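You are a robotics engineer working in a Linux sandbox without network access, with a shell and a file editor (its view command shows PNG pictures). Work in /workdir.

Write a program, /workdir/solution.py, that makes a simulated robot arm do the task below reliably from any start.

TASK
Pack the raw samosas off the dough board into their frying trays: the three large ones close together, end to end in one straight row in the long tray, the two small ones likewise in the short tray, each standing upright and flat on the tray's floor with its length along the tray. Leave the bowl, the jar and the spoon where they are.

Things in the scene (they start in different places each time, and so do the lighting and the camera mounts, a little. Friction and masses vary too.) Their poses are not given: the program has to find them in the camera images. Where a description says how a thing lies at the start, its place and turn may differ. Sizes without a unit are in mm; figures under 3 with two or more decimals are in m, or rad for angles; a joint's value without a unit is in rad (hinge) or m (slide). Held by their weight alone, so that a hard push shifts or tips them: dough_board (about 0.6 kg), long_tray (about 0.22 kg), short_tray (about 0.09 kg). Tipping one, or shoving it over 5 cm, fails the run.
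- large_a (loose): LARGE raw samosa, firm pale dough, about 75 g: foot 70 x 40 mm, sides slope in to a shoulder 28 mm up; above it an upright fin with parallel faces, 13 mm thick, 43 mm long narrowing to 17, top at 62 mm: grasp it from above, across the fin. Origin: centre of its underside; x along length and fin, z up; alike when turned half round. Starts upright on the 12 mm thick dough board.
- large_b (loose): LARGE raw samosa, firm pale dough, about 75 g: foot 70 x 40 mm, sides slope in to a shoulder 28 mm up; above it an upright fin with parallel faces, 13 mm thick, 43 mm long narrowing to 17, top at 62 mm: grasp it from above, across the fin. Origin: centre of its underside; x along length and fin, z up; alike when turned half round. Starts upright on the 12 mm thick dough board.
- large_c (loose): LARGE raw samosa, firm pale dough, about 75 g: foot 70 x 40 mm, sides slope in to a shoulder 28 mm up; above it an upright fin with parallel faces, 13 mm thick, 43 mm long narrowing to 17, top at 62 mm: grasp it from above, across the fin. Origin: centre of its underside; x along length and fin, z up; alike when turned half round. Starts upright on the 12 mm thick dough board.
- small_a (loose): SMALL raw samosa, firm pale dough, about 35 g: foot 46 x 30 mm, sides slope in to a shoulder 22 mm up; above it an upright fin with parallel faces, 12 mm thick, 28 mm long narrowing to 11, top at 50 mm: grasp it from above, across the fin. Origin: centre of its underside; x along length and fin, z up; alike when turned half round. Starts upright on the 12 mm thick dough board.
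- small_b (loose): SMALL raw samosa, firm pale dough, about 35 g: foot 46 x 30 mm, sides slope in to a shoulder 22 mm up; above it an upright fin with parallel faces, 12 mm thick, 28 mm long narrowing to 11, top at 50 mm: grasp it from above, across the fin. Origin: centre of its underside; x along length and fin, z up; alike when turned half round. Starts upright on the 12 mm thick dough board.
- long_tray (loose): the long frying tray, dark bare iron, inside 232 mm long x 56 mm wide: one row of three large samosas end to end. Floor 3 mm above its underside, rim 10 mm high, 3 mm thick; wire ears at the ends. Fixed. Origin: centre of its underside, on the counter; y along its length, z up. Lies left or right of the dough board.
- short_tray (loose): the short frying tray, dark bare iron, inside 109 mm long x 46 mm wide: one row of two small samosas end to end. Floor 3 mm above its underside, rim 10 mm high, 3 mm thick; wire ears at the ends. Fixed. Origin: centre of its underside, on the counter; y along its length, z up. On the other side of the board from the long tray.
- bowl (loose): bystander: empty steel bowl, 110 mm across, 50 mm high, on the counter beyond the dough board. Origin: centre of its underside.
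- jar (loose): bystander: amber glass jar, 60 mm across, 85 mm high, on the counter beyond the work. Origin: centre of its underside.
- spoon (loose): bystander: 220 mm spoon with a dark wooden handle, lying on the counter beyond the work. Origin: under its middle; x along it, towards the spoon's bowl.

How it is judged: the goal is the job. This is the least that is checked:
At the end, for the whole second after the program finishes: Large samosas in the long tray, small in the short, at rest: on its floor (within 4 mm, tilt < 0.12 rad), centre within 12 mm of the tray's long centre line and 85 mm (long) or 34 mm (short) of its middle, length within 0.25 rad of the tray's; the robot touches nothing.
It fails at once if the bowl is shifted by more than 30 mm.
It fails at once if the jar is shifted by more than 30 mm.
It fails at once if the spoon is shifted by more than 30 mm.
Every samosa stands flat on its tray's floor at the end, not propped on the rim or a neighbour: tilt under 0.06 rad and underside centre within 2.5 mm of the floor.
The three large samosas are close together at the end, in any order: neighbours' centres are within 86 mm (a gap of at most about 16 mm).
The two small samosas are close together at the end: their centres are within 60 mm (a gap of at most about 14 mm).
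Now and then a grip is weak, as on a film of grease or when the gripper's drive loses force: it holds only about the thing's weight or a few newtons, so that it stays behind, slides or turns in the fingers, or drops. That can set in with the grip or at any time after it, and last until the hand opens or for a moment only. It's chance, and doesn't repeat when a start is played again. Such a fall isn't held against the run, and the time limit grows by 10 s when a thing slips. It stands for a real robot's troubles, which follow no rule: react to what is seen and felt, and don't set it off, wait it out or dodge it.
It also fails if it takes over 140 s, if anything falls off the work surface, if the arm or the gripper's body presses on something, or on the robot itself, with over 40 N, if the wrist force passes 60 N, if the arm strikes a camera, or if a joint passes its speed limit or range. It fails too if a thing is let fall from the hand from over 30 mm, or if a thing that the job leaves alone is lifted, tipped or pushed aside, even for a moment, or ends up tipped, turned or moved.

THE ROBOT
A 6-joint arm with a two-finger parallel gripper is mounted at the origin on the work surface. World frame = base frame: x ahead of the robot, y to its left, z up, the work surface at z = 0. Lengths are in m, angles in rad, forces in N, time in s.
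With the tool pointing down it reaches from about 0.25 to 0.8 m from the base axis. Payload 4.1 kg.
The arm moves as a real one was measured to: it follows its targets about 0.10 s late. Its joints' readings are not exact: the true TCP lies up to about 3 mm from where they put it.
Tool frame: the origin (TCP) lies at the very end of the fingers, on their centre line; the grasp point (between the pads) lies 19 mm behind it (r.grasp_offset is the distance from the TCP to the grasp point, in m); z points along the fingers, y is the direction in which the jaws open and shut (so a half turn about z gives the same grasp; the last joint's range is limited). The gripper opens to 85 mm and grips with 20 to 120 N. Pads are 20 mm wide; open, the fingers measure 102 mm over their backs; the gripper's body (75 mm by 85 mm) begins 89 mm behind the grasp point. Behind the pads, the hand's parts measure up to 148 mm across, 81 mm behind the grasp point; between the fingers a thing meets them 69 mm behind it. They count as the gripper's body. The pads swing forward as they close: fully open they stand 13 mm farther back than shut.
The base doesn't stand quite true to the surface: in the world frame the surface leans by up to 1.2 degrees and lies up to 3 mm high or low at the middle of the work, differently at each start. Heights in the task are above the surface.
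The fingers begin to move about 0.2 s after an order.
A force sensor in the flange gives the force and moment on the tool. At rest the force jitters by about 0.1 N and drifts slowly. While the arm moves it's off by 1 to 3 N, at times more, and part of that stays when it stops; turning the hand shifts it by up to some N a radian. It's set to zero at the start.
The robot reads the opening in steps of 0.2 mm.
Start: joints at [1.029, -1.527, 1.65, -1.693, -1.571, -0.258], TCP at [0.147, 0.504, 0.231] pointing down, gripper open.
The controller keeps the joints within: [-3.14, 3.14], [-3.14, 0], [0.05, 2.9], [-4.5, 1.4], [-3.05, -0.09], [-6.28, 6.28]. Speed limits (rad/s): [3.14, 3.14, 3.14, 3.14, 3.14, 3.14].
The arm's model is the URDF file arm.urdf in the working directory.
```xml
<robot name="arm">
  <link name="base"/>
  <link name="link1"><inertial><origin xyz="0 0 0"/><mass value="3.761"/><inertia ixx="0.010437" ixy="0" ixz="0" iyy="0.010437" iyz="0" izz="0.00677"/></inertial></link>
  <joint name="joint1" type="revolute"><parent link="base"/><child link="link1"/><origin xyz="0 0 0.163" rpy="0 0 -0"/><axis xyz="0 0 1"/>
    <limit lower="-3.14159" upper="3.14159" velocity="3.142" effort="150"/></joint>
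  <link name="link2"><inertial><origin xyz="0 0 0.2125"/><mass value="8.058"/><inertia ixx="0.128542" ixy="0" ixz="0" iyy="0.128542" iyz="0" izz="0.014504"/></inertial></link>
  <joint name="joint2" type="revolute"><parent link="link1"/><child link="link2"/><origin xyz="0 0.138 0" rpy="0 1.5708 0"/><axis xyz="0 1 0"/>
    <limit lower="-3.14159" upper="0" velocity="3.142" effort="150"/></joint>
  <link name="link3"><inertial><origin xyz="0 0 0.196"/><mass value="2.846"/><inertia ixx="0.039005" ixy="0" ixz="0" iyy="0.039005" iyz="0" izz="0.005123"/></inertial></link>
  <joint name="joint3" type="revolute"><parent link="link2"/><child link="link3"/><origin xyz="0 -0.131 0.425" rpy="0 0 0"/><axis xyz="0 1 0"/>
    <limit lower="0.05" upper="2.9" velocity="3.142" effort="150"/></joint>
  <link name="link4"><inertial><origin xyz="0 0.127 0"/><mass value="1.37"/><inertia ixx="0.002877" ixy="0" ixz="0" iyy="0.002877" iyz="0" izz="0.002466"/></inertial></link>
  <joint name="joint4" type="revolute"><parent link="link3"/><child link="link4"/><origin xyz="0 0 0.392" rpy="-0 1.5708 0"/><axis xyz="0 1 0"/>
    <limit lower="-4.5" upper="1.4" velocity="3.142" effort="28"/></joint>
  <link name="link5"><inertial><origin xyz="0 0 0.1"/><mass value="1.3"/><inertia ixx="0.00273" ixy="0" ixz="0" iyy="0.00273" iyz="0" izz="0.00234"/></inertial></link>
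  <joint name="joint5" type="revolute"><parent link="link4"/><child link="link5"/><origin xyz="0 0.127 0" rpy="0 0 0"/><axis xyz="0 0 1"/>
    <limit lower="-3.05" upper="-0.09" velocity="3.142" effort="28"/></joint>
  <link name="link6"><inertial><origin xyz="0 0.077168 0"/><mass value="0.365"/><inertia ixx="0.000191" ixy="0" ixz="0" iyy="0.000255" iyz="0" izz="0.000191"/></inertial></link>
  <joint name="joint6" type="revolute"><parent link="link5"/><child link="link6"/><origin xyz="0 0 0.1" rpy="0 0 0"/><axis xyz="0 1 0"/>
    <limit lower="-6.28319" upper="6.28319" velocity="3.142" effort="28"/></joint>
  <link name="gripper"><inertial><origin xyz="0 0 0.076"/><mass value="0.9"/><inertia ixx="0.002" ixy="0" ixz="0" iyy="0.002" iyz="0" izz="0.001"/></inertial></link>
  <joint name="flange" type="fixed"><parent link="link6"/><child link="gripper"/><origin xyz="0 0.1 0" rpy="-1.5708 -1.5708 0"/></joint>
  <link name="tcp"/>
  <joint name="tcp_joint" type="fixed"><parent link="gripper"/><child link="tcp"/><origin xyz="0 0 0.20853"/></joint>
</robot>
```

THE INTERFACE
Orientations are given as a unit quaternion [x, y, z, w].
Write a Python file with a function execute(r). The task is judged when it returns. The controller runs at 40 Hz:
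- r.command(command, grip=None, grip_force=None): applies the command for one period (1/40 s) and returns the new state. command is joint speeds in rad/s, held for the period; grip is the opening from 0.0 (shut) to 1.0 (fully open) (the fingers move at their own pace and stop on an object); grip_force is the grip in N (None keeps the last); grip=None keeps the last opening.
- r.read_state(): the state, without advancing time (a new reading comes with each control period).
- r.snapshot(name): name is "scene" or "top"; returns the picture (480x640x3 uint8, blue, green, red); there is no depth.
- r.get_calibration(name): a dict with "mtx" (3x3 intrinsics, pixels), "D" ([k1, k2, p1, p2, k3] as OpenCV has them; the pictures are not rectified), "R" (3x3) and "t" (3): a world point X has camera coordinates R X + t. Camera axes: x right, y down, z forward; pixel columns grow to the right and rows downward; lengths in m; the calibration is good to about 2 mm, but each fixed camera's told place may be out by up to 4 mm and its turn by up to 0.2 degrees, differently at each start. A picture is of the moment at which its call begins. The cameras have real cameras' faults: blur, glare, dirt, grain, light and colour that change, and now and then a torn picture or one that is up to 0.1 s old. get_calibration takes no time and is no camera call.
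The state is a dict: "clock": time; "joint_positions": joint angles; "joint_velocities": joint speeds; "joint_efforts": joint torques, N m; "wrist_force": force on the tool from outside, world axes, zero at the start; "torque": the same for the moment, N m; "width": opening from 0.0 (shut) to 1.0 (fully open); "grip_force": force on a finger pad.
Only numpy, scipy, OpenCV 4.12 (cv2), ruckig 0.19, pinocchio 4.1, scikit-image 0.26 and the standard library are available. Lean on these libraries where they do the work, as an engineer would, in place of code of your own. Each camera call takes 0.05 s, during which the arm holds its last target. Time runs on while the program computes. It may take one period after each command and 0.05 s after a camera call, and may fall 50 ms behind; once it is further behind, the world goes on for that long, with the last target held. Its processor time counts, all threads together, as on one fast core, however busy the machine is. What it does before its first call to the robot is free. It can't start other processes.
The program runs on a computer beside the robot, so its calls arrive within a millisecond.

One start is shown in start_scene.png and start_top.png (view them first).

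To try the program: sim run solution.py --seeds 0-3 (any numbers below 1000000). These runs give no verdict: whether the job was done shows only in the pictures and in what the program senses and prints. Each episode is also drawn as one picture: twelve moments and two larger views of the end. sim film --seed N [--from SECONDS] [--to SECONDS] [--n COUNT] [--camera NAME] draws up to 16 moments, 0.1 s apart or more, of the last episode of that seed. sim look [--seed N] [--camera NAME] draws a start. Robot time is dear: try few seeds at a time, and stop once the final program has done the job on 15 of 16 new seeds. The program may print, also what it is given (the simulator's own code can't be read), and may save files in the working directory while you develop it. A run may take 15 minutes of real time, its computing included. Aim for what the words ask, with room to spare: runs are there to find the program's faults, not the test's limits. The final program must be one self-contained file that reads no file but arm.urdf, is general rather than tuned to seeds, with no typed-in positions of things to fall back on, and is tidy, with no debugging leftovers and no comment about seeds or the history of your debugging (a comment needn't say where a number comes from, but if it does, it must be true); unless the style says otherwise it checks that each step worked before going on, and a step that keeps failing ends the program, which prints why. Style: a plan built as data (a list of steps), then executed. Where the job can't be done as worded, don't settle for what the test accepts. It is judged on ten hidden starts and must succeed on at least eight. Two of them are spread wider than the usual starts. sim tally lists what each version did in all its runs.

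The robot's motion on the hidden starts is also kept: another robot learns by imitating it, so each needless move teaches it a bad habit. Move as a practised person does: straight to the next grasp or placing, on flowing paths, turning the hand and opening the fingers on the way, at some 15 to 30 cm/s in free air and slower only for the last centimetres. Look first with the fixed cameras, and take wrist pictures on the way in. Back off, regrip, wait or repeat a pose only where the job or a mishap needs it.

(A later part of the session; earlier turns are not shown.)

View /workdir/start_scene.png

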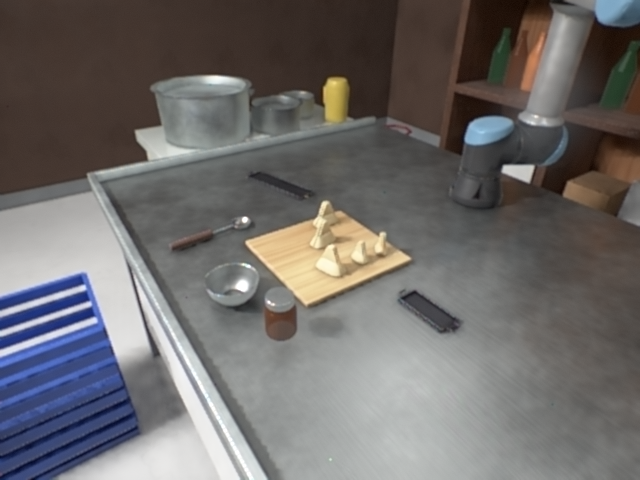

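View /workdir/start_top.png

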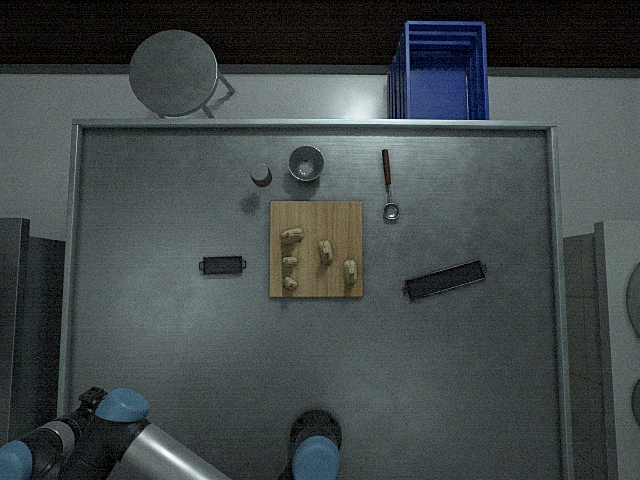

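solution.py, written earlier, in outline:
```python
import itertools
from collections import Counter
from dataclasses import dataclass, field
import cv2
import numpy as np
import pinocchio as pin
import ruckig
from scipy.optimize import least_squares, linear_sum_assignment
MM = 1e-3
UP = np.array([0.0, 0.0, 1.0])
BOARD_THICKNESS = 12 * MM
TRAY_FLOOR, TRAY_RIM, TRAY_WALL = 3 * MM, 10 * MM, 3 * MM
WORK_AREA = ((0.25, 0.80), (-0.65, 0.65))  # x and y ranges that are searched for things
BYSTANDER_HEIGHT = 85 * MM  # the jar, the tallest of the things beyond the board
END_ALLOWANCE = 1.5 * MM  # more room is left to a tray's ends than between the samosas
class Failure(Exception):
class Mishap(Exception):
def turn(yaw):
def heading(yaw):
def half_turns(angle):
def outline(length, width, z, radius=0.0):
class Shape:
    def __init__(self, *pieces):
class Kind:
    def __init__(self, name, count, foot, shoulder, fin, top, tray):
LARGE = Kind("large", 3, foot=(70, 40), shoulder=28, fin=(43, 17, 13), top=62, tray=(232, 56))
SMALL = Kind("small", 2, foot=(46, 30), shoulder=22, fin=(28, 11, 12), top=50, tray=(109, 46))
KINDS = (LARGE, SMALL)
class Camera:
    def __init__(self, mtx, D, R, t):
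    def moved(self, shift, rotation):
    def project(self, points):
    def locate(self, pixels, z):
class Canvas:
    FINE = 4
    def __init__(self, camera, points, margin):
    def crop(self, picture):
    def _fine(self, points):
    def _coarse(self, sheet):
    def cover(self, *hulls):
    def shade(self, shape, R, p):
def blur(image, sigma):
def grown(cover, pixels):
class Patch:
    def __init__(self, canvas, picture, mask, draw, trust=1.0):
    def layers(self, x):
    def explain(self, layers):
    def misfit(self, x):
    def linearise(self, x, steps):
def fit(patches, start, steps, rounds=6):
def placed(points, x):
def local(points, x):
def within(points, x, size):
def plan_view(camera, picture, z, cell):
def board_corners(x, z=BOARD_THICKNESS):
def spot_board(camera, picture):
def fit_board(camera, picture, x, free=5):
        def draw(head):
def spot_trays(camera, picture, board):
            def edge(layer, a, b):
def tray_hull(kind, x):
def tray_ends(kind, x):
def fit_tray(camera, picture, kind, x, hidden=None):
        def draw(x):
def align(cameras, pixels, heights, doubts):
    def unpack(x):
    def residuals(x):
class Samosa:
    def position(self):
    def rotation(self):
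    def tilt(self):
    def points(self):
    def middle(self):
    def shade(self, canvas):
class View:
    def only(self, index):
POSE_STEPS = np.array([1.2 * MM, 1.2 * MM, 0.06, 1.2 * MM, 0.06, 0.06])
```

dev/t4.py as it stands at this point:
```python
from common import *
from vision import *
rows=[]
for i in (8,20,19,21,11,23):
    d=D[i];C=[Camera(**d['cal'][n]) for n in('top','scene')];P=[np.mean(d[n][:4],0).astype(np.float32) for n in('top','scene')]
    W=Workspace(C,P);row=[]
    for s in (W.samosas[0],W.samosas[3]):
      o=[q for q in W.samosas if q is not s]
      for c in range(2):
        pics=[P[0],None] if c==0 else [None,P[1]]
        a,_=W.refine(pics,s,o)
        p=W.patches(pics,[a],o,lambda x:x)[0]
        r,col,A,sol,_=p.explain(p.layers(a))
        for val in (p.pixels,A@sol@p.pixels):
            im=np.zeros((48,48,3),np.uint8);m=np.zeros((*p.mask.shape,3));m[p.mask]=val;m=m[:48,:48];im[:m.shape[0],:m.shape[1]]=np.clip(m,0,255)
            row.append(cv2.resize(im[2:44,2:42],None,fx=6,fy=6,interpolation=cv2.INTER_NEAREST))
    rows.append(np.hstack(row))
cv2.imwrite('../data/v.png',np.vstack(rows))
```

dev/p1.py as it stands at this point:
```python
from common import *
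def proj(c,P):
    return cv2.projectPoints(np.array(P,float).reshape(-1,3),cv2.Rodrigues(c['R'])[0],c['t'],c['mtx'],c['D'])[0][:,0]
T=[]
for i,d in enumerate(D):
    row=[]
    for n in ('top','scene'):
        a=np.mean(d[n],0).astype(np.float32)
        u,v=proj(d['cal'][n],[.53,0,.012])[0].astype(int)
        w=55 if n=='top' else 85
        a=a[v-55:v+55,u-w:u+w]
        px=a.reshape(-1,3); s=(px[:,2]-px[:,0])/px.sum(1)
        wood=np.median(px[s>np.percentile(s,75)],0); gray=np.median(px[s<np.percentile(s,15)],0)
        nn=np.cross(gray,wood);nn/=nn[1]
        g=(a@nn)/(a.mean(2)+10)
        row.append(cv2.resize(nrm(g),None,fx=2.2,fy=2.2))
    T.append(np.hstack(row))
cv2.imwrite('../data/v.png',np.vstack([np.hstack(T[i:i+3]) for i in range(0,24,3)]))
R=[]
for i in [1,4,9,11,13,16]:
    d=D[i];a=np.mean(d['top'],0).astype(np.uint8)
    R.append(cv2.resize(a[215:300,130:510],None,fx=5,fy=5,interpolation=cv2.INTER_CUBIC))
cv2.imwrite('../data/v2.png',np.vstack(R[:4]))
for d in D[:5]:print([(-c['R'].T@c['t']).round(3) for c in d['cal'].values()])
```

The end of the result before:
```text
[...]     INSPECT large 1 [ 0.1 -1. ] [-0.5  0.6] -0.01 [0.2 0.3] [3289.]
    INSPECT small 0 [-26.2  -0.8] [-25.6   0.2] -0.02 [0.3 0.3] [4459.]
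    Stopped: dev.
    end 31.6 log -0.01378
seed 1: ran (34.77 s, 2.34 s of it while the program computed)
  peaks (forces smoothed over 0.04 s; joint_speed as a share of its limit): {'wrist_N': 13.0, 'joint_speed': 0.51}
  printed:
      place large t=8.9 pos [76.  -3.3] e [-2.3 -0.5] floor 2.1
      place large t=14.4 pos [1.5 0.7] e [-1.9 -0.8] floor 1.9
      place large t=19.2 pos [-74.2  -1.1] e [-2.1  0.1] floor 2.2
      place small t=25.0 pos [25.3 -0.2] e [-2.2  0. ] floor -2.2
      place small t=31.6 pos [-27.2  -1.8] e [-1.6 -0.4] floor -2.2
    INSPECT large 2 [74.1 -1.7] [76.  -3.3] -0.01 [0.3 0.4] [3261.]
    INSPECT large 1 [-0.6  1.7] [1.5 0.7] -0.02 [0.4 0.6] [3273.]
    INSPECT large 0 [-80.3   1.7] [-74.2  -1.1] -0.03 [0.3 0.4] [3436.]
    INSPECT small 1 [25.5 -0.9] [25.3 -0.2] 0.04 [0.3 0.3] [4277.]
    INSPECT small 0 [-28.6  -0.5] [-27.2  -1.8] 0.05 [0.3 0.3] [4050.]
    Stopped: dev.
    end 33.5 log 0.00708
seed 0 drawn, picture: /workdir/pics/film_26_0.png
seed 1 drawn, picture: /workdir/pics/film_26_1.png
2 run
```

View /workdir/pics/film_26_1.png

```bash
cd /workdir; cat > dev/an.py <<'E'
import sys,pickle,numpy as np,cv2
sys.path.insert(0,'/workdir')
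from solution import *
def load(k): return pickle.load(open('/workdir/data/run_%s.pkl'%k,'rb'))
class R0:
    def __init__(s,st): s.st=st
    def read_state(s): return s.st
def trace(L):
    arm=Arm(R0(L['states'][0][2]));q=L['shots'][0][1]['joint_positions'].copy();rows=[]
    for c,g,st in L['states']:
        q=q+c*DT;rows.append(np.r_[st['clock'],arm.pose_at(q).translation*1e3,arm.pose_at(st['joint_positions']).translation*1e3,st['wrist_force'],st['width']*85,st['grip_force'],g*85])
    return np.array(rows)
def plot(T,f,t0=0,t1=999):
    T=T[(T[:,0]>t0)&(T[:,0]<t1)];W=1900;ims=[]
    sp=np.r_[0,np.linalg.norm(np.diff(T[:,4:7],axis=0),axis=1)/np.diff(T[:,0])]
    for name,cols in(('z',[T[:,3],T[:,6]]),('speed',[sp]),('F',T[:,7:10].T),('w',T[:,10:13].T)):
        im=np.full((260,W,3),255,np.uint8);lo,hi=np.min(cols),np.max(cols)
        if name=='z':hi=min(hi,160)
        for s in range(int(T[0,0]),int(T[-1,0])+1):
            x=int((s-T[0,0])/np.ptp(T[:,0])*W);cv2.line(im,(x,0),(x,260),(225,225,225));cv2.putText(im,str(s),(x,255),0,.4,0)
        for c,col in zip(cols,[(0,0,255),(0,140,0),(255,0,0)]):
            cv2.polylines(im,[np.c_[(T[:,0]-T[0,0])/np.ptp(T[:,0])*W,245-(c-lo)/(hi-lo)*235].astype(np.int32)],False,col,1,cv2.LINE_AA)
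        cv2.putText(im,'%s %.1f..%.1f'%(name,lo,hi),(5,15),0,.5,0);ims.append(im)
    cv2.imwrite(f,np.vstack(ims))
def sheet(L,f):
    arm=Arm(R0(L['states'][0][2]));C={n:Camera(**L['cal'][n]) for n in L['cal']};T=[]
    for e in L['ev']:
        if e[0]!='place':continue
        row=[]
        for n,st,im in L['shots'][e[3]:e[3]+2]:
            arm.state=st;u,v=C[n].project(arm.measured.translation).astype(int)-[60,60]
            u=min(max(u,0),520)
            c=cv2.resize(im[v:v+110,u:u+120],None,fx=4,fy=4,interpolation=cv2.INTER_CUBIC)
            for h in arm.hulls(): cv2.polylines(c,[cv2.convexHull(np.int32((C[n].project(h)-[u,v]+.5)*4))],True,(0,0,255),1)
            row.append(c)
        if row:T.append(np.hstack(row))
    if len(T)%2:T.append(T[0]*0)
    cv2.imwrite(f,np.vstack([np.hstack(T[i:i+2]) for i in range(0,len(T),2)]))
if __name__=='__main__':
    L=load(sys.argv[1]);T=trace(L);plot(T,'data/v.png',*map(float,sys.argv[2:]));sheet(L,'data/v2.png')
E
python dev/an.py 0.00708; python -c "
import sys;sys.path.insert(0,'dev')
from an import *
np.set_printoptions(precision=2,suppress=True,linewidth=200,threshold=99999)
T=trace(load('0.00708'));print(T[(T[:,0]>4.9)&(T[:,0]<6.1)]);print(T[(T[:,0]>7.9)&(T[:,0]<9.2)])"
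```

View /workdir/data/v.png

View /workdir/data/v2.png

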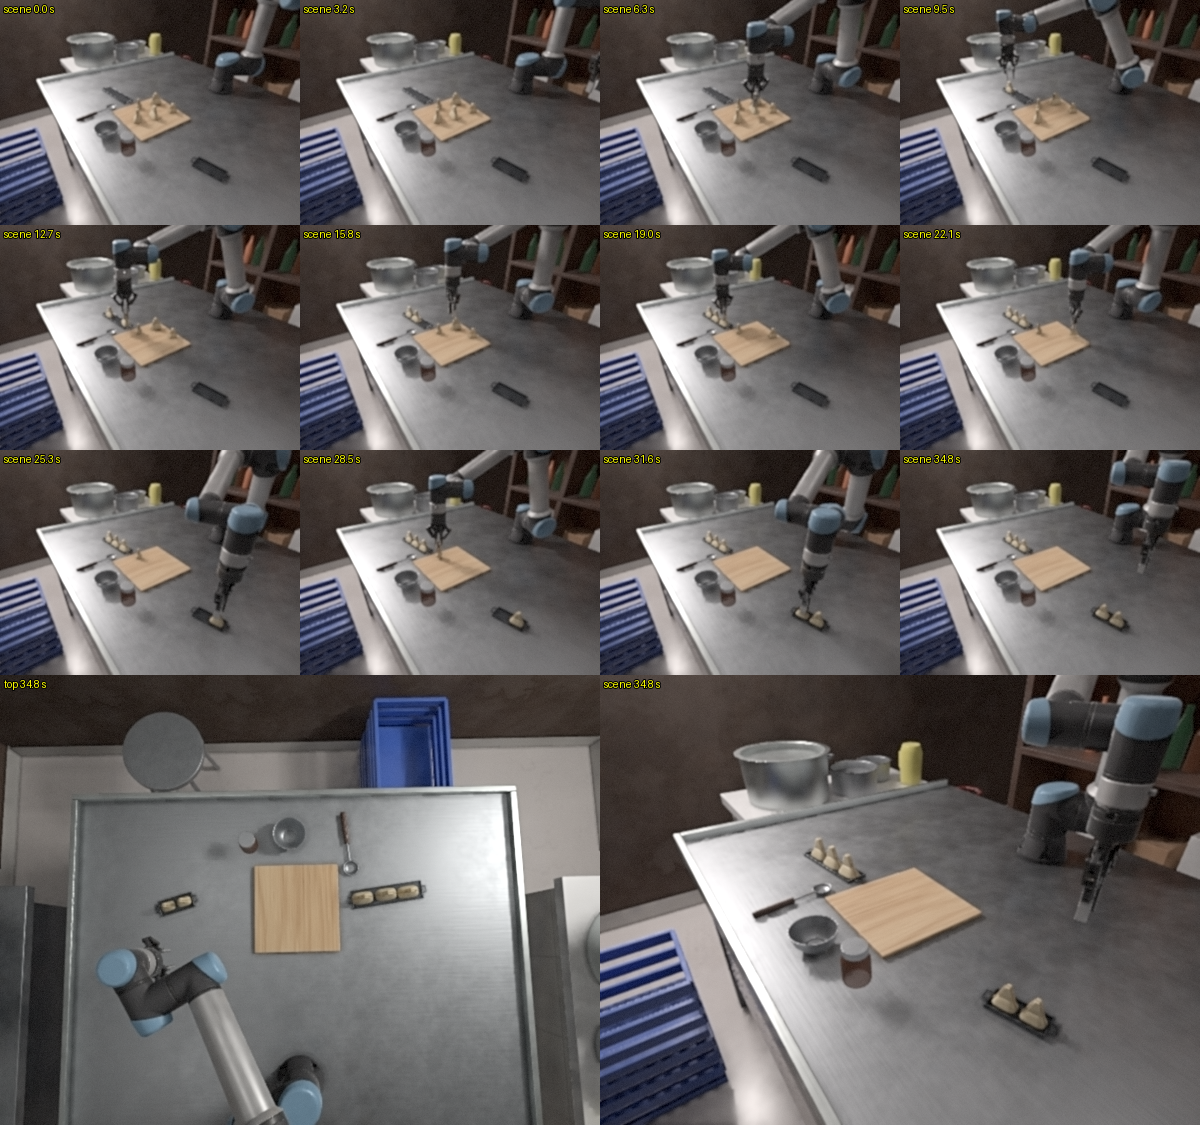

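```text
[[  4.92 525.91  54.39 130.71 510.98  72.57 148.38  -0.14   0.54  -0.5   40.07   0.    40.  ]
 [  4.94 529.7   49.89 125.74 515.35  67.37 143.41   0.77  -0.02   0.5   40.07   0.    40.  ]
 [  4.97 533.14  45.81 120.77 519.59  62.31 138.44   0.22  -1.21   0.35  40.07   0.    40.  ]
 [  4.99 536.19  42.19 115.81 523.65  57.46 133.46   0.21  -0.54   0.92  40.07   0.    40.  ]
 [  5.02 538.84  39.05 110.84 527.46  52.89 128.48   0.7   -0.75   1.23  40.07   0.    40.  ]
 [  5.04 541.09  36.38 105.88 530.97  48.68 123.49   0.16   0.12   0.39  40.07   0.    40.  ]
 [  5.07 542.94  34.18 100.91 534.13  44.87 118.49   0.35  -0.8    0.24  40.07   0.    40.  ]
 [  5.09 544.39  32.46  95.94 536.94  41.49 113.5    0.64  -0.16   0.67  40.07   0.    40.  ]
 [  5.12 545.45  31.21  90.98 539.3   38.58 108.44   1.02  -0.48   0.29  40.07   0.    40.  ]
 [  5.14 546.15  30.37  86.01 541.36  36.12 103.48   1.57  -0.72   0.76  40.07   0.    40.  ]
 [  5.17 546.58  29.86  81.05 543.04  34.11  98.51   0.77  -0.59   0.52  40.07   0.    40.  ]
 [  5.19 546.8   29.6   76.08 544.33  32.56  93.53   1.08  -0.66   1.04  40.07   0.    40.  ]
 [  5.22 546.88  29.5   71.12 545.28  31.41  88.55   0.98   0.38   0.01  40.07   0.    40.  ]
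 [  5.24 546.9   29.49  66.24 545.95  30.61  83.58   0.79   0.66  -0.6   40.07   0.    40.  ]
 [  5.27 546.9   29.49  61.61 546.38  30.1   78.62   0.87   0.23  -0.61  40.07   0.    40.  ]
 [  5.29 546.9   29.49  57.36 546.63  29.79  73.71  -0.03  -0.58  -0.11  40.07   0.    40.  ]
 [  5.32 546.88  29.49  53.65 546.76  29.62  68.9    0.06   0.21   0.45  40.07   0.    40.  ]
 [  5.34 546.88  29.49  50.63 546.79  29.54  64.31  -0.04  -0.33  -0.5   40.07   0.    40.  ]
 [  5.37 546.89  29.49  48.35 546.77  29.49  60.07   0.18   0.13  -0.6   40.07   0.    40.  ]
 [  5.39 546.89  29.49  46.79 546.71  29.5   56.28  -0.1    0.1   -1.56  40.07   0.    40.  ]
 [  5.42 546.89  29.49  45.85 546.63  29.5   53.05   0.42  -0.01  -1.64  40.07   0.    40.  ]
 [  5.44 546.9   29.49  45.36 546.58  29.51  50.46   0.42   0.1   -1.02  40.07   0.    40.  ]
 [  5.47 546.9   29.49  45.18 546.54  29.52  48.49   0.05   0.32  -0.91  40.07   0.     0.  ]
 [  5.49 546.9   29.49  45.16 546.55  29.51  47.16   0.5    0.37  -0.92  40.07   0.     0.  ]
 [  5.52 546.9   29.49  45.16 546.64  29.5   46.3    0.44   0.3   -0.16  40.07   0.     0.  ]
 [  5.54 546.9   29.49  45.16 546.65  29.51  45.72   0.84   0.55  -0.1   40.07   0.     0.  ]
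 [  5.57 546.9   29.49  45.16 546.69  29.51  45.4    0.74   0.66   0.16  40.07   0.     0.  ]
 [  5.59 546.9   29.49  45.16 546.73  29.5   45.23   0.39   0.53  -0.09  40.07   0.     0.  ]
 [  5.62 546.9   29.49  45.16 546.78  29.5   45.17   0.16   0.5    0.09  40.07   0.     0.  ]
 [  5.64 546.9   29.49  45.16 546.82  29.5   45.14   0.3    0.46  -0.04  40.07   0.     0.  ]
 [  5.67 546.9   29.49  45.16 546.85  29.49  45.13  -0.03   0.32   0.21  37.64   0.     0.  ]
 [  5.69 546.9   29.49  45.16 546.86  29.49  45.14   0.12   0.28   0.15  34.07   0.     0.  ]
 [  5.72 546.9   29.49  45.16 546.88  29.49  45.14   0.13   0.5    0.11  30.34   0.     0.  ]
 [  5.74 546.9   29.49  45.16 546.88  29.48  45.15   0.04   0.5    0.15  26.61   0.     0.  ]
 [  5.77 546.9   29.49  45.16 546.89  29.49  45.15  -0.11   0.49   0.09  22.88   0.     0.  ]
 [  5.79 546.9   29.49  45.16 546.89  29.49  45.15   0.43   0.22   0.21  19.14   0.22   0.  ]
 [  5.82 546.9   29.49  45.16 546.93  29.47  45.18   0.35   0.29   0.28  15.41   0.02   0.  ]
 [  5.84 546.9   29.49  45.16 546.91  29.48  45.17  -3.49   0.97  17.1   11.84  19.32   0.  ]
 [  5.87 546.9   29.49  45.16 547.06  29.46  45.37   0.59   0.42   2.1   11.52  27.02   0.  ]
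 [  5.89 546.9   29.49  45.16 547.05  29.46  45.35  -0.02   0.41   2.03  11.52  26.95   0.  ]
 [  5.92 546.9   29.49  45.16 547.05  29.46  45.35   0.06   0.06   2.28  11.52  26.99   0.  ]
 [  5.94 546.9   29.49  45.18 547.05  29.46  45.35  -0.02   0.41   2.52  11.52  27.     0.  ]
 [  5.97 546.9   29.49  45.35 547.05  29.46  45.35  -0.07   0.49   2.28  11.52  26.99   0.  ]
 [  5.99 546.9   29.49  45.81 547.04  29.46  45.36   0.02   0.26   1.28  11.52  26.92   0.  ]
 [  6.02 546.89  29.49  46.71 546.96  29.48  45.41   0.12   0.47  -0.75  11.52  26.74   0.  ]
 [  6.04 546.89  29.49  48.18 546.86  29.5   45.56   0.21   0.11  -0.99  11.52  26.73   0.  ]
 [  6.07 546.89  29.49  50.35 546.76  29.51  45.98   0.4    0.19  -1.22  11.52  26.72   0.  ]
 [  6.09 546.89  29.49  53.24 546.68  29.52  46.8    0.35   0.62  -1.74  11.52  26.72   0.  ]]
[[   7.92  598.18 -370.19   59.92  597.55 -366.44   76.06    0.8     0.36   -0.25   11.52   26.72    0.  ]
 [   7.94  598.2  -370.32   56.3   597.71 -367.88   71.25    2.49    0.71    0.23   11.52   26.72    0.  ]
 [   7.97  598.21 -370.34   53.38  597.8  -368.87   66.67    2.63    1.38   -0.88   11.52   26.72    0.  ]
 [   7.99  598.21 -370.34   51.2   597.84 -369.47   62.43    1.67    1.74   -0.32   11.52   26.71    0.  ]
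 [   8.02  598.21 -370.35   49.62  597.85 -369.81   58.67    1.55    2.23   -1.05   11.52   26.71    0.  ]
 [   8.04  598.21 -370.35   48.51  597.85 -369.98   55.58    1.      1.85   -1.88   11.52   26.71    0.  ]
 [   8.07  598.21 -370.35   47.71  597.84 -370.06   52.97    0.91    3.01   -1.67   11.52   26.71    0.  ]
 [   8.09  598.21 -370.35   47.06  597.85 -370.1    50.95    1.49    2.15   -1.29   11.52   26.71    0.  ]
 [   8.12  598.21 -370.35   46.44  597.88 -370.12   49.42    1.61    2.14   -0.94   11.52   26.71    0.  ]
 [   8.14  598.21 -370.35   45.81  597.97 -370.2    48.34    1.97    2.27   -0.52   11.52   26.71    0.  ]
 [   8.17  598.21 -370.35   45.19  598.01 -370.22   47.43    2.02    2.09   -0.73   11.52   26.71    0.  ]
 [   8.19  598.21 -370.35   44.56  598.05 -370.24   46.67    1.78    2.58   -0.75   11.52   26.71    0.  ]
 [   8.22  598.21 -370.35   43.94  598.08 -370.26   45.99    1.86    2.55   -1.01   11.52   26.72    0.  ]
 [   8.24  598.21 -370.35   43.31  598.12 -370.27   45.37    1.43    2.38   -0.64   11.52   26.72    0.  ]
 [   8.27  598.21 -370.35   42.69  598.14 -370.29   44.76    1.31    2.12   -0.69   11.52   26.72    0.  ]
 [   8.29  598.21 -370.35   42.06  598.15 -370.3    44.15    1.2     2.13    0.04   11.52   26.72    0.  ]
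 [   8.32  598.21 -370.35   41.44  598.16 -370.31   43.53    1.32    1.74   -0.43   11.52   26.72    0.  ]
 [   8.34  598.21 -370.35   40.81  598.16 -370.32   42.91    1.94    1.58   -0.44   11.52   26.72    0.  ]
 [   8.37  598.21 -370.35   40.19  598.17 -370.31   42.3     1.23    1.76    0.04   11.52   26.72    0.  ]
 [   8.39  598.21 -370.35   39.56  598.17 -370.32   41.68    1.6     1.8    -0.24   11.52   26.72    0.  ]
 [   8.42  598.21 -370.35   38.94  598.18 -370.32   41.06    1.62    2.07   -0.11   11.52   26.72    0.  ]
 [   8.44  598.21 -370.35   38.31  598.18 -370.32   40.44    1.37    2.19   -0.7    11.52   26.72    0.  ]
 [   8.47  598.21 -370.35   37.69  598.18 -370.32   39.81    1.57    1.99   -0.56   11.52   26.72    0.  ]
 [   8.49  598.21 -370.35   37.06  598.18 -370.32   39.18    1.87    2.16   -0.56   11.52   26.72    0.  ]
 [   8.52  598.21 -370.35   36.44  598.18 -370.32   38.57    1.22    2.09   -0.21   11.52   26.72    0.  ]
 [   8.54  598.21 -370.35   35.81  598.18 -370.32   37.94    1.41    2.26   -0.63   11.52   26.72    0.  ]
 [   8.57  598.21 -370.35   35.19  598.18 -370.32   37.32    1.38    2.01   -0.5    11.52   26.72    0.  ]
 [   8.59  598.21 -370.35   34.56  598.18 -370.32   36.69    1.56    2.18   -0.5    11.52   26.72    0.  ]
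 [   8.62  598.21 -370.35   33.94  598.28 -370.39   36.19   -0.01    4.73   14.06   11.52   28.04    0.  ]
 [   8.64  598.28 -370.39   36.19  598.5  -370.57   36.13   -0.77    4.79   18.56   11.52   28.38    0.  ]
 [   8.67  598.28 -370.39   36.19  598.63 -370.67   36.24   -0.4     3.85   13.57   11.52   27.95   40.  ]
 [   8.79  598.28 -370.39   36.19  598.46 -370.56   36.49    1.89    2.      2.22   11.52   26.99   40.  ]
 [   8.82  598.28 -370.39   36.19  598.45 -370.56   36.49    1.73    1.57    2.5    11.52   27.     40.  ]
 [   8.84  598.28 -370.39   36.19  598.44 -370.55   36.49    1.9     1.75    2.52   11.52   27.     40.  ]
 [   8.87  598.28 -370.39   36.19  598.39 -370.51   36.44    1.53    2.1     0.37   13.95    0.1    40.  ]
 [   8.89  598.28 -370.39   36.19  598.33 -370.45   36.34    1.51    1.87    0.22   17.52    0.     40.  ]
 [   8.92  598.28 -370.39   36.19  598.3  -370.41   36.27    1.14    2.23    0.19   21.25    0.     40.  ]
 [   8.94  598.28 -370.39   36.22  598.28 -370.41   36.24    1.24    1.98    0.39   24.98    0.     40.  ]
 [   8.97  598.28 -370.39   36.38  598.28 -370.39   36.22    1.47    2.07    0.4    28.72    0.     40.  ]
 [   8.99  598.28 -370.39   36.83  598.27 -370.39   36.23    1.45    2.27    0.13   32.45    0.     40.  ]
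 [   9.02  598.28 -370.39   37.71  598.24 -370.36   36.29    1.44    2.     -0.09   36.18    0.     40.  ]
 [   9.04  598.28 -370.39   39.15  598.22 -370.35   36.51    1.54    1.96   -0.4    39.1     0.     40.  ]
 [   9.07  598.27 -370.39   41.28  598.19 -370.32   36.96    1.54    2.09   -0.54   39.91    0.     40.  ]
 [   9.09  598.27 -370.39   44.11  598.14 -370.28   37.76    1.59    1.78   -1.11   39.91    0.     40.  ]
 [   9.12  598.27 -370.38   47.58  598.09 -370.24   39.04    1.4     1.66   -0.91   40.07    0.     40.  ]
 [   9.14  598.27 -370.38   51.54  598.05 -370.2    40.88    1.64    2.12   -0.89   40.07    0.     40.  ]
 [   9.17  598.26 -370.38   55.86  598.02 -370.18   43.33    1.56    1.78   -1.39   40.07    0.     40.  ]
 [   9.19  598.26 -370.36   60.39  598.02 -370.17   46.36    1.97    2.05   -0.57   40.07    0.     40.  ]]
```

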